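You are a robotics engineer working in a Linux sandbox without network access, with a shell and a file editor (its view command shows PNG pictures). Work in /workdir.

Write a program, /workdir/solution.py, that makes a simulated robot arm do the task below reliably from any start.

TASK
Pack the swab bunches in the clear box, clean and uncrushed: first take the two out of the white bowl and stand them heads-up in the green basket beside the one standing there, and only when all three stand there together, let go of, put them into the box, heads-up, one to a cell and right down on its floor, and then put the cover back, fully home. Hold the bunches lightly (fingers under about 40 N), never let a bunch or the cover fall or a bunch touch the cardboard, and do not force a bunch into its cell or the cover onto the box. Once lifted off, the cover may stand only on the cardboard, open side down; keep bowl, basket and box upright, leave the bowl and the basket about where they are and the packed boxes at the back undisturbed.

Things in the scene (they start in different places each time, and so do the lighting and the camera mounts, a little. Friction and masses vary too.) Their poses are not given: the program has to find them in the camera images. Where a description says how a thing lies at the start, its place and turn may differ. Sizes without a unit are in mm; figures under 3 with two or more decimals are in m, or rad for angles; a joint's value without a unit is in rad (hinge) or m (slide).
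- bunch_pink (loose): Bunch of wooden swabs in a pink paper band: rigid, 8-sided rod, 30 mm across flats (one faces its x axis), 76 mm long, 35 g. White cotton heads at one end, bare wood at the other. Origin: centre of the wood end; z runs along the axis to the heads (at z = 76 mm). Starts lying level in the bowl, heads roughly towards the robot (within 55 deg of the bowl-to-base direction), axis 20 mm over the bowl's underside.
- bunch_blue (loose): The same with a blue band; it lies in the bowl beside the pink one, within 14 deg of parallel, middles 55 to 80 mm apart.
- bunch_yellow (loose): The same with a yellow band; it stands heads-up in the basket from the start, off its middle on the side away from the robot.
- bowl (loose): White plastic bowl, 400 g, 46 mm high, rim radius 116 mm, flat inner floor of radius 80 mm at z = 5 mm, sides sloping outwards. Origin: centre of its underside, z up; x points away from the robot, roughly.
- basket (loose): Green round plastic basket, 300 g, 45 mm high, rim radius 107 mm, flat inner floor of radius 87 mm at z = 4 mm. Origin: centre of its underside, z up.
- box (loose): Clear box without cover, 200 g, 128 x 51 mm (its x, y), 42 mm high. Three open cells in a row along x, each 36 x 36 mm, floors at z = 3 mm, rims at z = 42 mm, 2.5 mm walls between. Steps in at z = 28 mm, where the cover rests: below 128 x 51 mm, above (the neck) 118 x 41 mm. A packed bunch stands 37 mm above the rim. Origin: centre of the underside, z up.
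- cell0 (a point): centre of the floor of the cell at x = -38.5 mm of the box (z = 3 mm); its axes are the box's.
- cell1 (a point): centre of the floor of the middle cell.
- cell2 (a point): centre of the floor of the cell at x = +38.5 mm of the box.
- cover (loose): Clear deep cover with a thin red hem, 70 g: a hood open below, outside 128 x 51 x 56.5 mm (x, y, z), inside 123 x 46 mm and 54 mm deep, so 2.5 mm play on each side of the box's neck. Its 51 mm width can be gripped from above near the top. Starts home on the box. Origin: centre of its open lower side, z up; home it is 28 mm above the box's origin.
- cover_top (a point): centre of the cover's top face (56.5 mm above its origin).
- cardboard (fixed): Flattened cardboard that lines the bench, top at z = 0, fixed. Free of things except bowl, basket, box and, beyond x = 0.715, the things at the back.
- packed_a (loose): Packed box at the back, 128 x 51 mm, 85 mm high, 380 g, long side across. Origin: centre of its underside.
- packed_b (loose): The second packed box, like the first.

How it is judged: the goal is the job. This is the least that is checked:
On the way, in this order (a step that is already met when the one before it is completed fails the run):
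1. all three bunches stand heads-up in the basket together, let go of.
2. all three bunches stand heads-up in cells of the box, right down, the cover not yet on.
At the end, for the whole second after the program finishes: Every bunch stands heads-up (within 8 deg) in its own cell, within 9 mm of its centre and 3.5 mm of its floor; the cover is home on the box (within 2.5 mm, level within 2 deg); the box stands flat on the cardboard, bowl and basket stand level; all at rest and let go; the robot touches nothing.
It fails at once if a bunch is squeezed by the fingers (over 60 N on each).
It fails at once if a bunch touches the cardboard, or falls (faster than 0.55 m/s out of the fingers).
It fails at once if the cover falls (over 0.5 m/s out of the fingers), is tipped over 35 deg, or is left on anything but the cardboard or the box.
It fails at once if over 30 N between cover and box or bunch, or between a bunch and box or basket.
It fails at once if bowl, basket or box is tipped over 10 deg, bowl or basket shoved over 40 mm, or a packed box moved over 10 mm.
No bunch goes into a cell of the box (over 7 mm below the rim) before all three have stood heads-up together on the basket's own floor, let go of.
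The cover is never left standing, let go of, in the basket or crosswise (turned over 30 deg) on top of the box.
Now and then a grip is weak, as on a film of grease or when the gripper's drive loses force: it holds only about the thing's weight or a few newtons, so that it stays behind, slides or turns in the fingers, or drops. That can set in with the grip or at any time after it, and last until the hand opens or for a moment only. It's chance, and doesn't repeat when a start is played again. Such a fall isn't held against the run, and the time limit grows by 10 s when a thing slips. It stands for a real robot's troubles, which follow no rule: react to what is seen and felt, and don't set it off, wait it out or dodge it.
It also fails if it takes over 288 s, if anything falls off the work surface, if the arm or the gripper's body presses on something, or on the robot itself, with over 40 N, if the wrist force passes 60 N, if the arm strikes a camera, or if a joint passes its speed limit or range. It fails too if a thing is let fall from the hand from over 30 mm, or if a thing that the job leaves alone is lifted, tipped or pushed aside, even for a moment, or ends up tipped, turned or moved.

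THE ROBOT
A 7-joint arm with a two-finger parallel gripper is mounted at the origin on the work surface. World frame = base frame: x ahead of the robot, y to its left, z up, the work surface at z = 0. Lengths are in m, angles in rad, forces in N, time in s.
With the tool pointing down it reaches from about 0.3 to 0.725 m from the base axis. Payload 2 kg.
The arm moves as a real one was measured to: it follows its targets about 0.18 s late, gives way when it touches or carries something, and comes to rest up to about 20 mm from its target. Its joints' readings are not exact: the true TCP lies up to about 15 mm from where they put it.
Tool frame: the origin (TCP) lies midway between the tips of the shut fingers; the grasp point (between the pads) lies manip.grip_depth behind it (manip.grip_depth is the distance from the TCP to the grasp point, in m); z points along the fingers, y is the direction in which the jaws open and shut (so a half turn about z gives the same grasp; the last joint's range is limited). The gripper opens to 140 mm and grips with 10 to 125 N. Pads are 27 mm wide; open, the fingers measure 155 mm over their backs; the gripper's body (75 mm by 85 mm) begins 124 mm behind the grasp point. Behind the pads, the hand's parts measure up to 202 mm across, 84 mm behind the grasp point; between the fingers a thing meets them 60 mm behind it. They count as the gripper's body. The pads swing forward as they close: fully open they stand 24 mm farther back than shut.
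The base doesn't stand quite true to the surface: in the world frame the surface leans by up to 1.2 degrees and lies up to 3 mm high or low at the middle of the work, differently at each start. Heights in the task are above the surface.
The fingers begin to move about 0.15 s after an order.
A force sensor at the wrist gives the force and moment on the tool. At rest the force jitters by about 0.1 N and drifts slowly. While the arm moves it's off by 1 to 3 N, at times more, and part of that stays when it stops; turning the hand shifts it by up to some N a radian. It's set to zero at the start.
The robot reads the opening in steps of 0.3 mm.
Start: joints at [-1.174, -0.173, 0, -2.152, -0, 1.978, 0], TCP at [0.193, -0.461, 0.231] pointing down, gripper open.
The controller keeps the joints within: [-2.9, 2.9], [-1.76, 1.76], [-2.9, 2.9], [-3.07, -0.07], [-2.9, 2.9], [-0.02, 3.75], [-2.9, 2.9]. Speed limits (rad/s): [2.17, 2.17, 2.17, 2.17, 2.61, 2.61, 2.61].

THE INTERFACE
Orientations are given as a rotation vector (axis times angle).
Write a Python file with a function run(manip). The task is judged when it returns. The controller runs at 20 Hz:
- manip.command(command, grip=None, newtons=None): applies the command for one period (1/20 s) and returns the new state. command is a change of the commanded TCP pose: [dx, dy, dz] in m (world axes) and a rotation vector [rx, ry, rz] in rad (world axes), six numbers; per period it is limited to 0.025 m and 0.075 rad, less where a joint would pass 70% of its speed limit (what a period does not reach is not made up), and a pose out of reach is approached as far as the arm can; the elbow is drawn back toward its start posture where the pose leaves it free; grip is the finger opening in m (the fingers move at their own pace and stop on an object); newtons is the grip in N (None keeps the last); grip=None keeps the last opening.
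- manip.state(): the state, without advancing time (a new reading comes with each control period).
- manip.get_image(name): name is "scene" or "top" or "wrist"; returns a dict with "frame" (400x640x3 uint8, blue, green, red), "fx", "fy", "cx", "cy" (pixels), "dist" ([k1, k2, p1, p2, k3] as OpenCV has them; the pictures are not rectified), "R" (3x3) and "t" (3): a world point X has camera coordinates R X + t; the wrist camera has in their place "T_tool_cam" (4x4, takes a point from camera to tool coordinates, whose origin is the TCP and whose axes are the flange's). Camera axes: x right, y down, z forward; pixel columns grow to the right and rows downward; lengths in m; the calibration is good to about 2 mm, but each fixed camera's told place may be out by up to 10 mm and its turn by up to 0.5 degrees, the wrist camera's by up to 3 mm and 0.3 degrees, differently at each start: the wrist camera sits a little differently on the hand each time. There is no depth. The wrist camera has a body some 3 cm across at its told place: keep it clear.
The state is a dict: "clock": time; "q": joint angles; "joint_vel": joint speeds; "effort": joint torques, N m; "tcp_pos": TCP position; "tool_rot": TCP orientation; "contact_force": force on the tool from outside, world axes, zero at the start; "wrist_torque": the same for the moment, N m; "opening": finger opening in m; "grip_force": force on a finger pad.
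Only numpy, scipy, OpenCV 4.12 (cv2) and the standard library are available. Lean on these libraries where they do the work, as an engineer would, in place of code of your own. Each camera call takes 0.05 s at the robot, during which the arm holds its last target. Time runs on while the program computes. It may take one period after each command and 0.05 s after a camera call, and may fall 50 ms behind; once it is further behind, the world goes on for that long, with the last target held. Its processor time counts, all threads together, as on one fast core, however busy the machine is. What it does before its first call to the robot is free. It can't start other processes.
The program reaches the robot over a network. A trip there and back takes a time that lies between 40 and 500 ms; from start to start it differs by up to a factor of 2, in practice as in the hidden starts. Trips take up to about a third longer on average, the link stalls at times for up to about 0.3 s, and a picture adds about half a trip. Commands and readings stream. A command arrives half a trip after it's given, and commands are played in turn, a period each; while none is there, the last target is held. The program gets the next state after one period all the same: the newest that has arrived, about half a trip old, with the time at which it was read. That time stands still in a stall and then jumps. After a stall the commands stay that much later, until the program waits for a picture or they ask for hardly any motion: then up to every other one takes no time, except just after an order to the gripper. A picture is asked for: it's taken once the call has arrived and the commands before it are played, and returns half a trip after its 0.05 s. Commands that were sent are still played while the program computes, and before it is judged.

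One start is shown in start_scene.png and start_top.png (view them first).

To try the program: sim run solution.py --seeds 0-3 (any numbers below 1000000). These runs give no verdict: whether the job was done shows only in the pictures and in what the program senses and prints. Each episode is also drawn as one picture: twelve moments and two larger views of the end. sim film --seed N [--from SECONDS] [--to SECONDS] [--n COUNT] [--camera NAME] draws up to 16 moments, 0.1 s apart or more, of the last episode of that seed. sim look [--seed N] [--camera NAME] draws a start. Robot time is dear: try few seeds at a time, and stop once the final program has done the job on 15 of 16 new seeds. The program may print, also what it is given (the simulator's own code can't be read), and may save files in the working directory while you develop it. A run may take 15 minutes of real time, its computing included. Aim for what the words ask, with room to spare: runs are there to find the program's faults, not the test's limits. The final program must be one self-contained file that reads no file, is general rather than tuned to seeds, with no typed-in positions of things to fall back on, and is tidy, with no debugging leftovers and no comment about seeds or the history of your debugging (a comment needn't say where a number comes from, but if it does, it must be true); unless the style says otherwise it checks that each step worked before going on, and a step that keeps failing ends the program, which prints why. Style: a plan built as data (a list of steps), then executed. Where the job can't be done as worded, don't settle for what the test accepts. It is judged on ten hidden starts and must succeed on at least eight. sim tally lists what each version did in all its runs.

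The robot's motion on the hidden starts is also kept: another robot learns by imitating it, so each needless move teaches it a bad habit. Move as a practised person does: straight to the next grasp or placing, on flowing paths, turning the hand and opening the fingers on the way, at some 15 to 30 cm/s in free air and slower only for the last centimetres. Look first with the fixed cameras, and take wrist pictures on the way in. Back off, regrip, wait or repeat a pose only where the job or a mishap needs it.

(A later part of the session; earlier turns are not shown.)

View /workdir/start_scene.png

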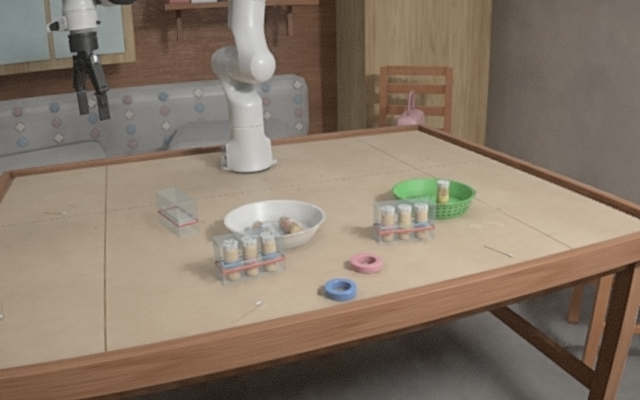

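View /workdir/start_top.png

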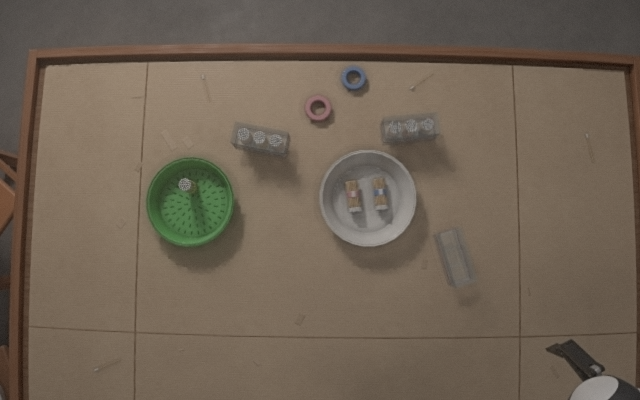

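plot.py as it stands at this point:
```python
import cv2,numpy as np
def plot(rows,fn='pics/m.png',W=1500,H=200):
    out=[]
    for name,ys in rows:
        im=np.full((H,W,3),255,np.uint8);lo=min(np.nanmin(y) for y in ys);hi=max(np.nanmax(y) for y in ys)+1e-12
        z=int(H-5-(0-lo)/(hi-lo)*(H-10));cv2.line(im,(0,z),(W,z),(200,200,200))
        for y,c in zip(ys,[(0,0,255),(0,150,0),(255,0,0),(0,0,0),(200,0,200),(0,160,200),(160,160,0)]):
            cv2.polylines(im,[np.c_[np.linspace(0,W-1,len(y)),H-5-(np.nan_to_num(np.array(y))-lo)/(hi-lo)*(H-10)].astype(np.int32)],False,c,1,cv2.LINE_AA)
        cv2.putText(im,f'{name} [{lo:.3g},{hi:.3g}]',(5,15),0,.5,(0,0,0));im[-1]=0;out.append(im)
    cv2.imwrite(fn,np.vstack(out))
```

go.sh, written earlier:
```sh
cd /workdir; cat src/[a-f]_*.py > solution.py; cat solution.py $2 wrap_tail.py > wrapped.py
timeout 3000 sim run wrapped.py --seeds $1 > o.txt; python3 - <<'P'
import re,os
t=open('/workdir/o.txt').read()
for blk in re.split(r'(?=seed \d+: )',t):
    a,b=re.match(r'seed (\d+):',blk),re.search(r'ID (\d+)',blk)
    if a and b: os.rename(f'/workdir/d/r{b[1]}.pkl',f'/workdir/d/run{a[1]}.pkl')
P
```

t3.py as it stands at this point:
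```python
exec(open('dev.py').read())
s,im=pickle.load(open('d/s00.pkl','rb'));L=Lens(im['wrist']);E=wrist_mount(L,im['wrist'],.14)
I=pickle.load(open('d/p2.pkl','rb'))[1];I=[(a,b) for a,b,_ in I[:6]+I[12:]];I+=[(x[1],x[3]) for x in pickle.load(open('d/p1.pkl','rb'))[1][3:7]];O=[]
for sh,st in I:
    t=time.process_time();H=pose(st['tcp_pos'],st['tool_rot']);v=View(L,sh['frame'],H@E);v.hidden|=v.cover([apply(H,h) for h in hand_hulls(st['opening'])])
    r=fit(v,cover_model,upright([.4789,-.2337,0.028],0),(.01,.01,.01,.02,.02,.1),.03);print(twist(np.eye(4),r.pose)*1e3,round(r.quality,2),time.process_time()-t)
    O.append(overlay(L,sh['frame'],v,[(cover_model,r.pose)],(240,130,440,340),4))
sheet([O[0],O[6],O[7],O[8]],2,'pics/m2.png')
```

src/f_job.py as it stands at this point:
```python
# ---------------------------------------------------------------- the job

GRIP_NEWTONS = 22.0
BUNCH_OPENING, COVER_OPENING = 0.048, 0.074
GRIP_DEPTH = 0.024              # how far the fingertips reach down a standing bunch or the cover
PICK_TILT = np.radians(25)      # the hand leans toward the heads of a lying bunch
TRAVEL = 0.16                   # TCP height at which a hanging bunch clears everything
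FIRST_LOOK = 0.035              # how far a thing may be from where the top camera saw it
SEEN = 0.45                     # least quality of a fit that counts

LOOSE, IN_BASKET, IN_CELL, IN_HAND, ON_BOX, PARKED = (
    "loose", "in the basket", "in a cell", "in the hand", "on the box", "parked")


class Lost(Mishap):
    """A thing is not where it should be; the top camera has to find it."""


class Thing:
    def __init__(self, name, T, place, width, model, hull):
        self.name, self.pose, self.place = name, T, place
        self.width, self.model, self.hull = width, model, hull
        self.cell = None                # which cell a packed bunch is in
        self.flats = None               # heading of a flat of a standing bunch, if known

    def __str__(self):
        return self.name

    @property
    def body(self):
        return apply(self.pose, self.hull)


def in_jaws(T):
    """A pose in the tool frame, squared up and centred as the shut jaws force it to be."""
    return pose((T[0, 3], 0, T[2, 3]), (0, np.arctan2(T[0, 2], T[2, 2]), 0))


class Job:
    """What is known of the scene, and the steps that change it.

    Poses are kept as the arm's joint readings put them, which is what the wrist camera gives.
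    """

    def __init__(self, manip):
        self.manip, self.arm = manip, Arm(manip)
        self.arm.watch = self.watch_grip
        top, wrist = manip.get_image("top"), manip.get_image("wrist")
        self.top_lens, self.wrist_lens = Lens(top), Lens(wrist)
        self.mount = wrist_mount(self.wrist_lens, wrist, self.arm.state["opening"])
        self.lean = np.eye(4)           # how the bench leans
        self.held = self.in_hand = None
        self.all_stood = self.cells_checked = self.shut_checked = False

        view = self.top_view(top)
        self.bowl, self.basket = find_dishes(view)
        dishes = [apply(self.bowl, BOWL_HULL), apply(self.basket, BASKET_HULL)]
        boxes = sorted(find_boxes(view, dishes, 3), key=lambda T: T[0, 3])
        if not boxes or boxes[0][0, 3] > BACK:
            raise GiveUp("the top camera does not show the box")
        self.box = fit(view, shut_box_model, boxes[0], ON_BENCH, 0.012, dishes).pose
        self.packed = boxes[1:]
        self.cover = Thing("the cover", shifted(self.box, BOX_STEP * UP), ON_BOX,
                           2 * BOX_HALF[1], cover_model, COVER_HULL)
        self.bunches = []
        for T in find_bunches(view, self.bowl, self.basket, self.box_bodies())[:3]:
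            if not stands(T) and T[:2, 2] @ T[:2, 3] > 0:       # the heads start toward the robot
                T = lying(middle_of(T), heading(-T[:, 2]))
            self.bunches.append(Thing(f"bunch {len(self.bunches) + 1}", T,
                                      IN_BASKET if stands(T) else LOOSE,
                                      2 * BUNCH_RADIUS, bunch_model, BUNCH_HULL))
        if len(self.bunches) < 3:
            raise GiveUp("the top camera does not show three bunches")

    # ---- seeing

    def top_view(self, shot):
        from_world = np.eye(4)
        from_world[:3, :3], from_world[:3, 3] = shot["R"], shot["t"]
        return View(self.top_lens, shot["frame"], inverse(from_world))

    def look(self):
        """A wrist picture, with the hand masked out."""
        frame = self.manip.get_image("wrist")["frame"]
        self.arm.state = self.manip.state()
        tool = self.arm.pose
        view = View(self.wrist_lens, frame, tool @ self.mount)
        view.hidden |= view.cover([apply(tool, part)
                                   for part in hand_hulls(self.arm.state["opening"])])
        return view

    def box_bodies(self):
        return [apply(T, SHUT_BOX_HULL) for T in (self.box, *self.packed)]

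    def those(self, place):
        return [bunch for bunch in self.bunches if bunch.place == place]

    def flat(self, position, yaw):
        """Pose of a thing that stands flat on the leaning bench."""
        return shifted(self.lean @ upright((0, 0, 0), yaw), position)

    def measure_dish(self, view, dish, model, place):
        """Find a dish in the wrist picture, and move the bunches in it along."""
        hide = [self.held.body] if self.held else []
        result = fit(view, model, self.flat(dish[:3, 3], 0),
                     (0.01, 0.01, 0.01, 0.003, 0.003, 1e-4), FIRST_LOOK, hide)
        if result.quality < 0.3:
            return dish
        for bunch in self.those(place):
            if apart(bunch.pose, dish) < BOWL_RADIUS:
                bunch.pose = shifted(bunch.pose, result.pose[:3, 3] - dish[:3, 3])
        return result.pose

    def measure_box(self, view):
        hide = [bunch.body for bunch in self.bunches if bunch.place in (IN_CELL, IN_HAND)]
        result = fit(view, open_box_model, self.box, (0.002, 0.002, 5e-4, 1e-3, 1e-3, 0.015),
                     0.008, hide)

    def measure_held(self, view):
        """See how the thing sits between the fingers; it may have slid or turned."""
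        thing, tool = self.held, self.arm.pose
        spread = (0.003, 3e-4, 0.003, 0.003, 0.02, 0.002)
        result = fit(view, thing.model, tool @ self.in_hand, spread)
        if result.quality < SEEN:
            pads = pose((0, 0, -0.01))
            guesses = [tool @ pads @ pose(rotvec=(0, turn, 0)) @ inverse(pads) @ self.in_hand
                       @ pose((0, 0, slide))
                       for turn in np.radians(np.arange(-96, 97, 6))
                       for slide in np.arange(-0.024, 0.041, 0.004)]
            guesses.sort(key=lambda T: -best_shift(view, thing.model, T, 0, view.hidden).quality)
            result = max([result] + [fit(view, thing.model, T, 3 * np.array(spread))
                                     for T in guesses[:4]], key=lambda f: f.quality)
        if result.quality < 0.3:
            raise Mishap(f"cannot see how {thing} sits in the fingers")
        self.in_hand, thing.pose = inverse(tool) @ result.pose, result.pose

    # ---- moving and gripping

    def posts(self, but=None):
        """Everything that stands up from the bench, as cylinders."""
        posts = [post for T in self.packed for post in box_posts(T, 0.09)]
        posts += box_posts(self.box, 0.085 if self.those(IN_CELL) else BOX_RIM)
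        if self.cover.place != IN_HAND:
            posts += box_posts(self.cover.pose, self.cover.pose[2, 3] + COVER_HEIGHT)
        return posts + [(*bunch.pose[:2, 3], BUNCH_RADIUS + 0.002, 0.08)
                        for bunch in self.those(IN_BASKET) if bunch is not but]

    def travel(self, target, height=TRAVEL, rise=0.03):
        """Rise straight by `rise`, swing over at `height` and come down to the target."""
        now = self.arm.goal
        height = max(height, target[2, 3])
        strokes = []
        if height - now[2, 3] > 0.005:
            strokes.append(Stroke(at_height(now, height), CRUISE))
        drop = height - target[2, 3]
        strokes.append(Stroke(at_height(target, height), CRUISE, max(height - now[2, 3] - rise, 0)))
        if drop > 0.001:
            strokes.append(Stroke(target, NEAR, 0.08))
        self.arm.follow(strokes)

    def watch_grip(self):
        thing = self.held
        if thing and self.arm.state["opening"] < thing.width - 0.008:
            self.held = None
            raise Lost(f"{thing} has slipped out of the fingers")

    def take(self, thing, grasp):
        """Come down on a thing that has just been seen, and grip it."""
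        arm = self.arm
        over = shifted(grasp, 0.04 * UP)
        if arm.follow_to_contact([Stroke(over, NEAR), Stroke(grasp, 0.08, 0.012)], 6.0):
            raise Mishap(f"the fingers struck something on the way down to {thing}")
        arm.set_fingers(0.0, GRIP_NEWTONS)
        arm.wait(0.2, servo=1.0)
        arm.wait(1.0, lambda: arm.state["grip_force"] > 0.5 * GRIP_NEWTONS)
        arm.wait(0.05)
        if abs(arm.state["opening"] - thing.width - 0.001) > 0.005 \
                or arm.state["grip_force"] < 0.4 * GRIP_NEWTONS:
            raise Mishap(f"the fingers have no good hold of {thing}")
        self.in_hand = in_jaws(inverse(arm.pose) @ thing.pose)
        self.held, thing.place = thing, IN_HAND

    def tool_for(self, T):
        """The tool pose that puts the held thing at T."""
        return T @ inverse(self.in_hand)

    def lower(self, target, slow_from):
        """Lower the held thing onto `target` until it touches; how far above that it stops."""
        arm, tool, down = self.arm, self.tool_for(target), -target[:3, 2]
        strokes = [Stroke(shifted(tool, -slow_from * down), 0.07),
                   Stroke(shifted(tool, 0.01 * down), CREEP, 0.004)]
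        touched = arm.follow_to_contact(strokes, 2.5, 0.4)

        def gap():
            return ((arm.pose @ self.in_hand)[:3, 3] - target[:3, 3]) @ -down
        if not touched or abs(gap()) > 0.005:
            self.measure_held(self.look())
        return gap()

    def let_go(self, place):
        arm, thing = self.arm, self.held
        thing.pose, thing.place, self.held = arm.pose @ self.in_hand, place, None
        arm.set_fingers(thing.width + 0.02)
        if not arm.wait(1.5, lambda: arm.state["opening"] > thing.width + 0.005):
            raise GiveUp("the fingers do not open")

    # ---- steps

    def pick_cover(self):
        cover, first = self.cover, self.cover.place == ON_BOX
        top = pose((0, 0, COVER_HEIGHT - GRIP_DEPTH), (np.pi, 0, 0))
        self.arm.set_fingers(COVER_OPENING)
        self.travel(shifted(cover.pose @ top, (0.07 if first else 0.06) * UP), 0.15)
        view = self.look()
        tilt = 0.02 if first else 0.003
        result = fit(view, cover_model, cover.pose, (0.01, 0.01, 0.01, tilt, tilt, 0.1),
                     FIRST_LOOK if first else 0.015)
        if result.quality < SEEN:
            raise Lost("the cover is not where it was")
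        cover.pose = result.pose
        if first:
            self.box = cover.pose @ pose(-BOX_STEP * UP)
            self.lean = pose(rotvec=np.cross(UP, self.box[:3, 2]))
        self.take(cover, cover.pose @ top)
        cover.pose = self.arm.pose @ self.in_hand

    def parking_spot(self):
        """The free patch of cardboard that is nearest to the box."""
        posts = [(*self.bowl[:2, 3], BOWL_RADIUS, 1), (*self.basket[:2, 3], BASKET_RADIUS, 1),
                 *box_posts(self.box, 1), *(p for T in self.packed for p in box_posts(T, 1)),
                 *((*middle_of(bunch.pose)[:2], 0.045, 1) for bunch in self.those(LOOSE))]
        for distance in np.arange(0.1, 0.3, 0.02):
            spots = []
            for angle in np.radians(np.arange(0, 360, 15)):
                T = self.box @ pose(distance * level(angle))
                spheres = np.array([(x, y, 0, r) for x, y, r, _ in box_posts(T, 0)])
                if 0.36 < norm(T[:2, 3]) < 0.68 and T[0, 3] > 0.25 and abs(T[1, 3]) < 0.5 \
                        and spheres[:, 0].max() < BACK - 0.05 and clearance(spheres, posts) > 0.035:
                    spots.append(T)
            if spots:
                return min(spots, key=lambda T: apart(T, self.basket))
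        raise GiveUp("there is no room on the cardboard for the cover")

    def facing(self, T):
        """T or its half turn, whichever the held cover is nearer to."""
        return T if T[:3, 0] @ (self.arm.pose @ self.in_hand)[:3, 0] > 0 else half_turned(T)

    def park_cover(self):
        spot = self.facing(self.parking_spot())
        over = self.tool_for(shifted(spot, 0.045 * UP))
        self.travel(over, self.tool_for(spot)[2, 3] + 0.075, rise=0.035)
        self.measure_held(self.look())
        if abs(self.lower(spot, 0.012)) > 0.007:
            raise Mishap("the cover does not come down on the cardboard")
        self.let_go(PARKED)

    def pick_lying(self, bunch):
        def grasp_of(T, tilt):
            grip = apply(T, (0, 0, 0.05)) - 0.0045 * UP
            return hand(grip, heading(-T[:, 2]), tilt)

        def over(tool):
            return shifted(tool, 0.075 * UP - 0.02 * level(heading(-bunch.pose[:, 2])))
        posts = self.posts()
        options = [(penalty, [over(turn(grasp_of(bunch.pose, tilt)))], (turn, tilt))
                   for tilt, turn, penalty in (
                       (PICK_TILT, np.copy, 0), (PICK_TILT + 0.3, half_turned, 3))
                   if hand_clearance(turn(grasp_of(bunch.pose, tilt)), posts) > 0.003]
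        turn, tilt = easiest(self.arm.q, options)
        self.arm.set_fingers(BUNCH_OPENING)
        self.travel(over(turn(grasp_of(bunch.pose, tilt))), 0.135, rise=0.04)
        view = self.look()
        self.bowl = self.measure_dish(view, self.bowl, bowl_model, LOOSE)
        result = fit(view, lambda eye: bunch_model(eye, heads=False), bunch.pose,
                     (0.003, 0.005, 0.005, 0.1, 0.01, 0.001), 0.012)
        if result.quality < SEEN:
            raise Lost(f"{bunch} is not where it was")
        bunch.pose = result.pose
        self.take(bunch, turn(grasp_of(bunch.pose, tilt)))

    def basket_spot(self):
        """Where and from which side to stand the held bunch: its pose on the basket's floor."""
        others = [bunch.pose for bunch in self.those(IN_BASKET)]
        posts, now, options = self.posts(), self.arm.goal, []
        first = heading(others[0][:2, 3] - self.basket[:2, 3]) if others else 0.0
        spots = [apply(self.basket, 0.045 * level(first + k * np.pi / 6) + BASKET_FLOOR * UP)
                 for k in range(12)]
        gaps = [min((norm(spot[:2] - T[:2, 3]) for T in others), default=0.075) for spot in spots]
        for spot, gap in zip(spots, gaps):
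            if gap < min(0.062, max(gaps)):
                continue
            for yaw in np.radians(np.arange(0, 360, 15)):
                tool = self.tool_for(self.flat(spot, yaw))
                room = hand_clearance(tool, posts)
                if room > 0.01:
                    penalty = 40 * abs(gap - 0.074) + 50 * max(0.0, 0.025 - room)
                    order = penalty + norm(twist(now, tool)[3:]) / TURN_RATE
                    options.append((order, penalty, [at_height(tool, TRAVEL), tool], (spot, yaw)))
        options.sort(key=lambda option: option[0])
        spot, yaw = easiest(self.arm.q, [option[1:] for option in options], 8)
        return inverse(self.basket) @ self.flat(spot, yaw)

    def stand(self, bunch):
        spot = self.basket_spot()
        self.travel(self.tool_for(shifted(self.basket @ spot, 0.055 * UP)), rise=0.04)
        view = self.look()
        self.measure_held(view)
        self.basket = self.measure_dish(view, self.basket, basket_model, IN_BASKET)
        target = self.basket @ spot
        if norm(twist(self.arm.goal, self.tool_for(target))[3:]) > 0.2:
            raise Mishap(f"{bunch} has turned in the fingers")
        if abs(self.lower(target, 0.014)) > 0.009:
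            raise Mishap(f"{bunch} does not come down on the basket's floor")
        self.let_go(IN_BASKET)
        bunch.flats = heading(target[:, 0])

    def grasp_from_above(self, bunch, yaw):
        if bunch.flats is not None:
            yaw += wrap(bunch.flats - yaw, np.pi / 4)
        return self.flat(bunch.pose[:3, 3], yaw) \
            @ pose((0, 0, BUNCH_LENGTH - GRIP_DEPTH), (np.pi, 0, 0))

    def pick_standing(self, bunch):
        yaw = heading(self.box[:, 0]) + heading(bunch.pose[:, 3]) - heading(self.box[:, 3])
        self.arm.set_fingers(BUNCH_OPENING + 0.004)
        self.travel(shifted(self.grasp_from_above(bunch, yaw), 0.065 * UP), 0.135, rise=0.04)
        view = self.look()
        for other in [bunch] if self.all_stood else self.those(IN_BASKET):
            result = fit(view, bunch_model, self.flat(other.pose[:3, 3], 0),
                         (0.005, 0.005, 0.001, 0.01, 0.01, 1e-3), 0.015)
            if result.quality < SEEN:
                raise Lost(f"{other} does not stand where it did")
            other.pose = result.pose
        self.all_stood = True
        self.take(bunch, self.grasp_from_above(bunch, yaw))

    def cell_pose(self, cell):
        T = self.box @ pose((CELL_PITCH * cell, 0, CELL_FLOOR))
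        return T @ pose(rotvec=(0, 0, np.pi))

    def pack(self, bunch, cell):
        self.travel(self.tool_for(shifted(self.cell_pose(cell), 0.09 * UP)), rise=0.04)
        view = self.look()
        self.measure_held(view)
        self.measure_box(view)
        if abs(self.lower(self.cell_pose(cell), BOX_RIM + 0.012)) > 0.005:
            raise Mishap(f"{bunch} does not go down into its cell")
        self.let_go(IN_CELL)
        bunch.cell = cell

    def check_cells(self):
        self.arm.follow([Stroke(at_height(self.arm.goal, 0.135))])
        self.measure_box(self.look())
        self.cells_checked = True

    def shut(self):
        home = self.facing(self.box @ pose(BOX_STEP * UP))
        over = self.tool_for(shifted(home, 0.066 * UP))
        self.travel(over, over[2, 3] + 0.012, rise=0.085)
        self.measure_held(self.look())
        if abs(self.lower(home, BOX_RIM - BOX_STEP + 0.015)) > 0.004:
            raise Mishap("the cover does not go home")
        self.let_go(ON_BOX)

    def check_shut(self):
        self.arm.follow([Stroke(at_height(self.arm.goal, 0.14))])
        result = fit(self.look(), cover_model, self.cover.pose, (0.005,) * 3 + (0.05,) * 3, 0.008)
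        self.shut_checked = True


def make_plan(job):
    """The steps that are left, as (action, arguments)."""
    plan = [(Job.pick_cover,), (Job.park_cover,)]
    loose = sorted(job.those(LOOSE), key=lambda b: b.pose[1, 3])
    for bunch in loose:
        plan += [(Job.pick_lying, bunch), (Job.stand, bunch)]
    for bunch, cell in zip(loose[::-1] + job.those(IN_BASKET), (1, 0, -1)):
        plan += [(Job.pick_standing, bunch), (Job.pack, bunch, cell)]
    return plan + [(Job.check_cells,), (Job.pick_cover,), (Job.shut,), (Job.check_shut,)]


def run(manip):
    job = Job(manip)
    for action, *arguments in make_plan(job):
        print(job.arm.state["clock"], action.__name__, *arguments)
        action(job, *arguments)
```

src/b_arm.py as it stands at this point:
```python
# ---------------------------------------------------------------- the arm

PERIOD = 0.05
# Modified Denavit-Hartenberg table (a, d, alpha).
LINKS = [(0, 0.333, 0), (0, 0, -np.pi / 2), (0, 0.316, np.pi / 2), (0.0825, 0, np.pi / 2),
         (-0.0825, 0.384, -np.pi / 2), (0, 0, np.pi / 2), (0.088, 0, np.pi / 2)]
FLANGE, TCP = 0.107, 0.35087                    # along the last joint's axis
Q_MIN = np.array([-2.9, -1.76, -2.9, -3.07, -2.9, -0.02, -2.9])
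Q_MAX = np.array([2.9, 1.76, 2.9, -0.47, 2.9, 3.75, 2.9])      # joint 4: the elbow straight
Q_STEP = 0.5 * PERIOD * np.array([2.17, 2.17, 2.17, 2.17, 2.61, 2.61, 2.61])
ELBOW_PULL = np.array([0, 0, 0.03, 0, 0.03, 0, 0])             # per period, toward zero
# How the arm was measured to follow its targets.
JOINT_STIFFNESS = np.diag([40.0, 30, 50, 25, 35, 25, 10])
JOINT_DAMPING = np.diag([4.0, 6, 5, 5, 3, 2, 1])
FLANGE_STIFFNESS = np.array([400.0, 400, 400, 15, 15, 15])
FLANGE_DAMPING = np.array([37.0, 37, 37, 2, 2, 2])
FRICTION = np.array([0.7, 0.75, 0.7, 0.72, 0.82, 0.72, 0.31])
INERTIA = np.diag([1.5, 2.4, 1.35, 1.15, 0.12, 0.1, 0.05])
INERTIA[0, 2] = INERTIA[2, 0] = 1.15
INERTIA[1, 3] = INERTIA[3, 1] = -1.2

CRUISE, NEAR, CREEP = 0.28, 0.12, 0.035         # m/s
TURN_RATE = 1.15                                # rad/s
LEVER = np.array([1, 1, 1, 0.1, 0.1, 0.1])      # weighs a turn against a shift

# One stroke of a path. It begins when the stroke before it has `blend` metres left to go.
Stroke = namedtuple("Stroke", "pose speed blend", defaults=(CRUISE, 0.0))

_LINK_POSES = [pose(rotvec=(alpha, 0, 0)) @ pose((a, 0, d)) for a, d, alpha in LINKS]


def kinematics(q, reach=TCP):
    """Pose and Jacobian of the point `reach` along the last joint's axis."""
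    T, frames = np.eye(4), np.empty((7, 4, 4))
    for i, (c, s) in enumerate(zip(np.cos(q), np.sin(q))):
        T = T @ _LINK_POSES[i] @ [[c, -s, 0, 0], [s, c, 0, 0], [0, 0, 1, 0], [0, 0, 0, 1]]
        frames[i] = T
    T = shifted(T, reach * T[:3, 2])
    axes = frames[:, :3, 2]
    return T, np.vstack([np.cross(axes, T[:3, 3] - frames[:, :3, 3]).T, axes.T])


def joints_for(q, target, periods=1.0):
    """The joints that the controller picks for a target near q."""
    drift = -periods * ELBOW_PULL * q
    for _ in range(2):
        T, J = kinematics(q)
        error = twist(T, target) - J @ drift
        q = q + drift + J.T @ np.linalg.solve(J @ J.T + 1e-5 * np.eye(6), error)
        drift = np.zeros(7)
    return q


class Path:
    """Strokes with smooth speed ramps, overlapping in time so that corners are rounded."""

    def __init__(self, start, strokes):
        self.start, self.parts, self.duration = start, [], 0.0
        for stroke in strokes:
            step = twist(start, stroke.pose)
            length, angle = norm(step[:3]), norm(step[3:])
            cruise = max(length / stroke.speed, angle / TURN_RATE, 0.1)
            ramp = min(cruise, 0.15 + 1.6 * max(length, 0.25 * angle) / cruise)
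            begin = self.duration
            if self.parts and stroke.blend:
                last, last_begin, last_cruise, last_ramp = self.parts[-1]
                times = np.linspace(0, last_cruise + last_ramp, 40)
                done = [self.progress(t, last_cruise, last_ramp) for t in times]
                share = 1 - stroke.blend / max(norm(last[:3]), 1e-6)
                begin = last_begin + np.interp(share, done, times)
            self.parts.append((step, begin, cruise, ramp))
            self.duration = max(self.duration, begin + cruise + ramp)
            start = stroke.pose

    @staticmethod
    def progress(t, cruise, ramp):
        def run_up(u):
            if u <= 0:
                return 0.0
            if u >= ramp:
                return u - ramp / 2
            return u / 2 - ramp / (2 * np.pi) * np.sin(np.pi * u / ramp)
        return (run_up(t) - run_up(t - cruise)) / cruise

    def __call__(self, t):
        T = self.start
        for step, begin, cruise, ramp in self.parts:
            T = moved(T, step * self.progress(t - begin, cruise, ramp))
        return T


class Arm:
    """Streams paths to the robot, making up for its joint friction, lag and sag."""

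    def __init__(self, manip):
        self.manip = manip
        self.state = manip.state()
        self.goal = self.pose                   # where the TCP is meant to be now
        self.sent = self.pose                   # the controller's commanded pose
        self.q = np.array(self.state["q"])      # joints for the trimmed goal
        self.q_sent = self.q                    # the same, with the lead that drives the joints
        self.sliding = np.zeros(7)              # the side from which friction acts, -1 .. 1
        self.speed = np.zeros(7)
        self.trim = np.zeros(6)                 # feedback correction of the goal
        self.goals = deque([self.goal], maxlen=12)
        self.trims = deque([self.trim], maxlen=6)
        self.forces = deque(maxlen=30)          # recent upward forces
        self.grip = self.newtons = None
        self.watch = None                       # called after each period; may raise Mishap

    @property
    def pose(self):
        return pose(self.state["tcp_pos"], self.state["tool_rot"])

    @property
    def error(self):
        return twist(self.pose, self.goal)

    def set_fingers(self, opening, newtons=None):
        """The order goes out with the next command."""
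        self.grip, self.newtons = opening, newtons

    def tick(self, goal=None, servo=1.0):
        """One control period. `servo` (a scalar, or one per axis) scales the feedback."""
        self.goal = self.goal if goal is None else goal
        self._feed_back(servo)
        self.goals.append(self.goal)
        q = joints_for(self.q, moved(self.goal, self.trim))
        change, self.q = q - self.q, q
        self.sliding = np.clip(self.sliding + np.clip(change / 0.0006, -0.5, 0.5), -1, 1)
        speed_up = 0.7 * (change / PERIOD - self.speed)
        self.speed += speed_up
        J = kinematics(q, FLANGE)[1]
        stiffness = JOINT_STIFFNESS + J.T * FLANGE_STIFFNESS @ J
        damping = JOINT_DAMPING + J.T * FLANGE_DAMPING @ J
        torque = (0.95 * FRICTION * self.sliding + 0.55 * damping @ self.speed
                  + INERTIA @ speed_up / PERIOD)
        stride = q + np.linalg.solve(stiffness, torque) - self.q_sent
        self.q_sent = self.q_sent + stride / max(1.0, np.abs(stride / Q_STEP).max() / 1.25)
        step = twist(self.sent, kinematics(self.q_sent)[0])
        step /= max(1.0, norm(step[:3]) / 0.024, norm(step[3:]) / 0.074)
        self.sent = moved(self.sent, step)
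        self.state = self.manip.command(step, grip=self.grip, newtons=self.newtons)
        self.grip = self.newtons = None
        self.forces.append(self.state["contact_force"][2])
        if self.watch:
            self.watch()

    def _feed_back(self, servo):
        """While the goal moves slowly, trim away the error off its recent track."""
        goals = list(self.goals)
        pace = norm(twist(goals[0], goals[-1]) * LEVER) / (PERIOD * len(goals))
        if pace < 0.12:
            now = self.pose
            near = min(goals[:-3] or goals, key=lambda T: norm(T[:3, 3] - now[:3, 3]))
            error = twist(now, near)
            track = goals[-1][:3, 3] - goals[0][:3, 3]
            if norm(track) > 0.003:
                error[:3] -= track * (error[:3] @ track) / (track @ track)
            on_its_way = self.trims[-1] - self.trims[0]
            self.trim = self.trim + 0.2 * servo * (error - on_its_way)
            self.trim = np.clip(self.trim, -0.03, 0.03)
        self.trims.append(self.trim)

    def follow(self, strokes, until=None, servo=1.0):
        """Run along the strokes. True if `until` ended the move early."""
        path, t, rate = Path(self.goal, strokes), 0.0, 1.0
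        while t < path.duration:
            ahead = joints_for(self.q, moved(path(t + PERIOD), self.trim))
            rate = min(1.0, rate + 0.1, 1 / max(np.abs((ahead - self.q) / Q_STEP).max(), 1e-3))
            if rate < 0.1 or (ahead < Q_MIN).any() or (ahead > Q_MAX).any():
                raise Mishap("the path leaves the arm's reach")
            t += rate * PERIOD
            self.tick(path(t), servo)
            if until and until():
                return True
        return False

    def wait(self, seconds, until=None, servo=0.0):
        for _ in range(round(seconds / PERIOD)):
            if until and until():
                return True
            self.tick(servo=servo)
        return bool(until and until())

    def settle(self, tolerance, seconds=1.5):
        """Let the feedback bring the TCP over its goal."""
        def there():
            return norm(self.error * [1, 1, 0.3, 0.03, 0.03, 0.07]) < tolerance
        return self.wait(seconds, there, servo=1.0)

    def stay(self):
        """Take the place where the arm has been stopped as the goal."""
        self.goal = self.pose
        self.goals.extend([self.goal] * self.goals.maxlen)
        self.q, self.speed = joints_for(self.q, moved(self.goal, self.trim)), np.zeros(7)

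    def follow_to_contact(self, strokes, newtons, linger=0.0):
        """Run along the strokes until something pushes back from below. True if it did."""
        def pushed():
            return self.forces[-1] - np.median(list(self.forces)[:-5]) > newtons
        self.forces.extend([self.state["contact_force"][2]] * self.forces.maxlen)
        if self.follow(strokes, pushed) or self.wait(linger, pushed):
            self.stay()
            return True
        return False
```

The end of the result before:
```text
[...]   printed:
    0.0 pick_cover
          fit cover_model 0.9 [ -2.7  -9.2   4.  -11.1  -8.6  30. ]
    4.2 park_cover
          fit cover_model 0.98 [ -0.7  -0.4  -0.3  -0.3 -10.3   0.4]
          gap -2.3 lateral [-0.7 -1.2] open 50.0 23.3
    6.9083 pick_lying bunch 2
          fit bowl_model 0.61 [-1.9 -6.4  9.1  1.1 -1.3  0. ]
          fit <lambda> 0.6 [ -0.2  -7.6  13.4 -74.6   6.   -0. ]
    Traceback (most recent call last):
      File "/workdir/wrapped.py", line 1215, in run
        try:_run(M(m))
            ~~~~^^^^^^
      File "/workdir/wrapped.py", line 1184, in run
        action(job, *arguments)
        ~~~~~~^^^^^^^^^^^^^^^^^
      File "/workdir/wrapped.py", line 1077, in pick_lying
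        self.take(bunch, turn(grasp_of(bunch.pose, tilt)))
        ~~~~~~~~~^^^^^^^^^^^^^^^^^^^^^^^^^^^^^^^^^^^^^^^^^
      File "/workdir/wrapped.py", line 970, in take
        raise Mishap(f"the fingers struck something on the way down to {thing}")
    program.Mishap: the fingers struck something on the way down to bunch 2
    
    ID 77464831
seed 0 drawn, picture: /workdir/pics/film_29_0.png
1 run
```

```bash
cd /workdir; wc -l src/*; sed -i 's/\[a-d\]_/[a-f]_/' dev.py; cat >> dev.py <<'E'
def load(seed):
    G=pickle.load(open(f'd/run{seed}.pkl','rb'));L=Lens(G['start_wrist'][0]);V=[]
    for n,im,st,k,j in G['looks']:
        if n!='wrist':V.append(None);continue
        H=pose(st['tcp_pos'],st['tool_rot']);v=View(L,im['frame'],H@j['mount']);v.hidden|=v.cover([apply(H,h) for h in hand_hulls(st['opening'])]);v.tool=H;v.frame=im['frame'];v.info=j;V.append(v)
    return G,L,V
def model_of(n):return globals().get(n,bunch_model)
E
cat > show.py <<'E'
exec(open('dev.py').read());import sys
G,L,V=load(sys.argv[1]);O=[]
for i in (map(int,sys.argv[2].split(',')) if len(sys.argv)>2 else range(len(V))):
    if V[i] is None: continue
    O.append(overlay(L,V[i].frame,V[i],[(model_of(f[1]),f[6]) for f in G['fits'] if f[0]==i],(230,110,470,330),3 if len(sys.argv)>2 else 2))
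sheet(O,2 if len(sys.argv)>2 else 4)
E
cat > tr.py <<'E'
exec(open('dev.py').read());import sys
from plot import plot
G=pickle.load(open(f'd/run{sys.argv[1]}.pkl','rb'));T=[t for t in G['ticks'] if float(sys.argv[2])<=t[1]['clock']<=float(sys.argv[3])]
S=lambda k:np.array([t[1][k] for t in T]);g=np.array([t[0][:3,3] for t in T]);e=np.array([twist(pose(t[1]['tcp_pos'],t[1]['tool_rot']),t[0]) for t in T])
plot([('z',[g[:,2],S('tcp_pos')[:,2]]),('speed',[np.linalg.norm(np.diff(S('tcp_pos'),axis=0),axis=1)/np.maximum(np.diff(S('clock')),.04)]),('exy',e[:,:2].T.clip(-.005,.005)),('erot',e[:,3:].T.clip(-.03,.03)),('F',S('contact_force').T),('open/grip',[S('opening')*500,S('grip_force')]),('q-qref',(S('q')-np.array([t[4] for t in T])).T)],'pics/m2.png',H=170)
E
python3 show.py 0 0,1,2; python3 tr.py 0 0 100
```

View /workdir/pics/m.png

View /workdir/pics/m2.png

```text
   91 src/a_head.py
  208 src/b_arm.py
  319 src/c_vision.py
  110 src/d_survey.py
   70 src/e_reach.py
  386 src/f_job.py
 1184 total
```

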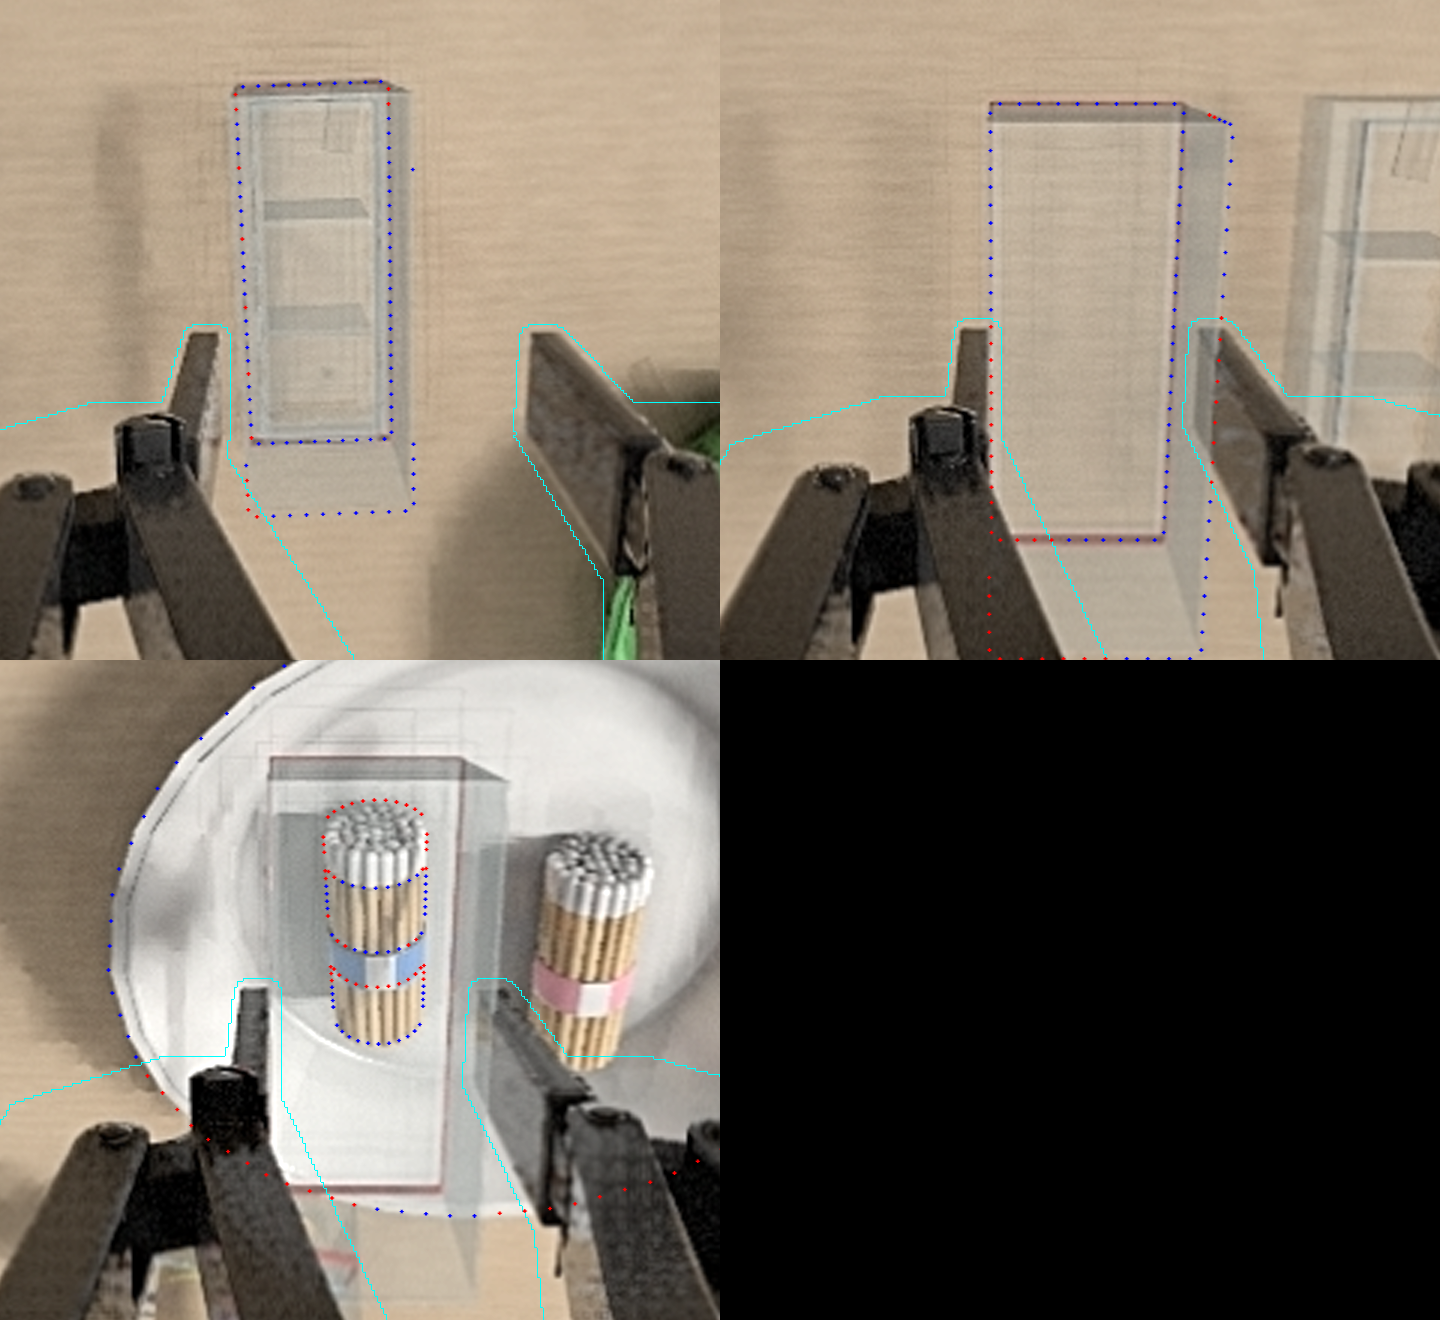

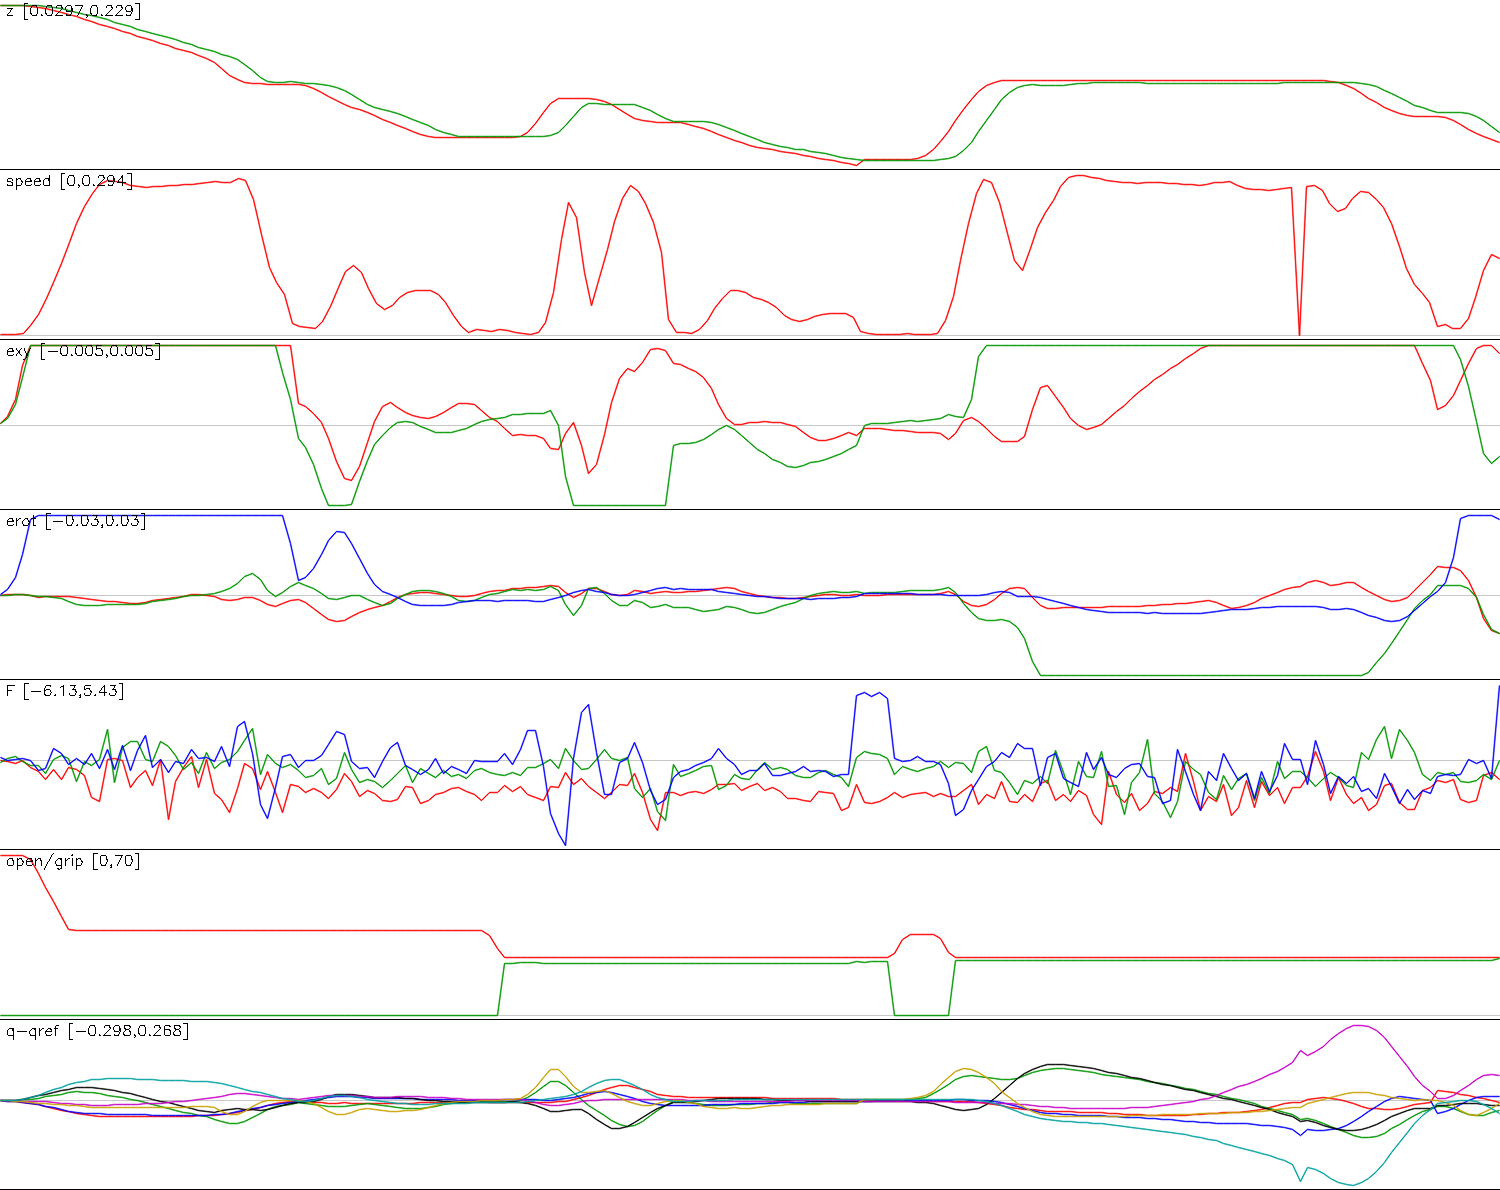

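```bash
cd /workdir; python3 - <<'E'
s=open('src/f_job.py').read()
a=s.index('    def travel(');b=s.index('    def watch_grip')
s=s[:a]+'''    def travel(self, target, height=TRAVEL, rise=0.03, opening=None):
        """Rise straight by `rise`, swing over at `height` and come down to the target.

        The fingers go to `opening` on the way, once they are clear of what they have let go.
        """
        arm, now = self.arm, self.arm.goal
        height = max(height, target[2, 3])
        climb, strokes = height - now[2, 3], []
        if climb > 0.005:
            strokes.append(Stroke(at_height(now, height), LIFT))
        strokes.append(Stroke(at_height(target, height), CRUISE, max(climb - rise, 0)))
        if height - target[2, 3] > 0.001:
            strokes.append(Stroke(target, NEAR, 0.08))

        def order_fingers():
            nonlocal opening
            if opening and arm.pose[2, 3] > min(now[2, 3] + rise, height - 0.01):
                arm.set_fingers(opening)
                opening = None
        arm.follow(strokes, order_fingers)
        if opening:
            arm.set_fingers(opening)

'''+s[b:]
s=s.replace("        self.arm.set_fingers(COVER_OPENING)\n","").replace("* UP), 0.15)","* UP), 0.15,\n                    opening=COVER_OPENING)")
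s=s.replace("        self.arm.set_fingers(BUNCH_OPENING)\n","").replace("tilt))), 0.135, rise=0.04)","tilt))), 0.135, opening=BUNCH_OPENING)")
s=s.replace("        self.arm.set_fingers(BUNCH_OPENING + 0.004)\n","").replace("0.065 * UP), 0.135, rise=0.04)","0.065 * UP), 0.135,\n                    opening=BUNCH_OPENING + 0.004)").replace(", rise=0.04)",")").replace("rise=0.035","rise=0.02")
open('src/f_job.py','w').write(s)
s=open('src/b_arm.py').read()
s=s.replace("CRUISE, NEAR, CREEP = 0.28, 0.12, 0.035         # m/s","CRUISE, LIFT, NEAR, CREEP = 0.28, 0.17, 0.12, 0.035     # m/s")
open('src/b_arm.py','w').write(s)
E
bash go.sh 0; cat o.txt; python3 show.py 0;python3 tr.py 0 0 100
```

View /workdir/pics/m.png

```text
seed 0: ran (30.86 s, 0.33 s of it while the program computed)
  peaks (forces smoothed over 0.04 s; joint_speed as a share of its limit): {'wrist_N': 6.74, 'joint_speed': 0.52}
  printed:
    0.0 pick_cover
          fit cover_model 0.92 [-2.5 -9.3  3.3 -9.1 -3.1 31.8]
    4.1083 park_cover
          fit cover_model 0.98 [-0.1 -0.2  0.6  0.7 -4.1  0.1]
          gap -1.0 lateral [-0.6 -1. ] open 50.0 23.1
    6.825 pick_lying bunch 2
          fit bowl_model 0.7 [-2.3 -6.8  9.2  1.8 -2.5 -0. ]
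          fit <lambda> 0.6 [ -0.2  -7.1  14.  -74.6   2.9  -0. ]
    12.0 stand bunch 2
          fit bunch_model 0.6 [ 0.7 -0.1 -1.9  0.2 27.8 -0. ]
          fit basket_model 1.0 [ 6.1 -1.2  8.   0.4 -1.8 -0. ]
          gap -0.6 lateral [0.4 0.9] open 28.8 22.3
    16.7167 pick_lying bunch 3
          fit bowl_model 0.64 [ 0.6  1.6  0.8  2.5 -1.  -0. ]
          fit <lambda> 0.6 [-0.4 -3.8 -1.9  4.3  7.5  0. ]
    21.4583 stand bunch 3
          fit bunch_model 0.71 [ 1.   0.  -0.3  0.3 17.1 -0. ]
          fit basket_model 0.94 [-18.   -1.9 -14.7  -0.    0.9   0. ]
          gap 0.4 lateral [0.6 0.1] open 28.5 23.2
    26.475 pick_standing bunch 3
          fit bunch_model 0.47 [16.6 -7.   0.6 -8.2 12.7  0. ]
          fit bunch_model 0.29 [17.6 -2.8  0.2  1.9 17.5 -0. ]
    Traceback (most recent call last):
      File "/workdir/wrapped.py", line 1224, in run
        try:_run(M(m))
            ~~~~^^^^^^
      File "/workdir/wrapped.py", line 1193, in run
        action(job, *arguments)
        ~~~~~~^^^^^^^^^^^^^^^^^
      File "/workdir/wrapped.py", line 1139, in pick_standing
        raise Lost(f"{other} does not stand where it did")
    program.Lost: bunch 2 does not stand where it did
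    
    ID 77464831
seed 0 drawn, picture: /workdir/pics/film_30_0.png
1 run
```

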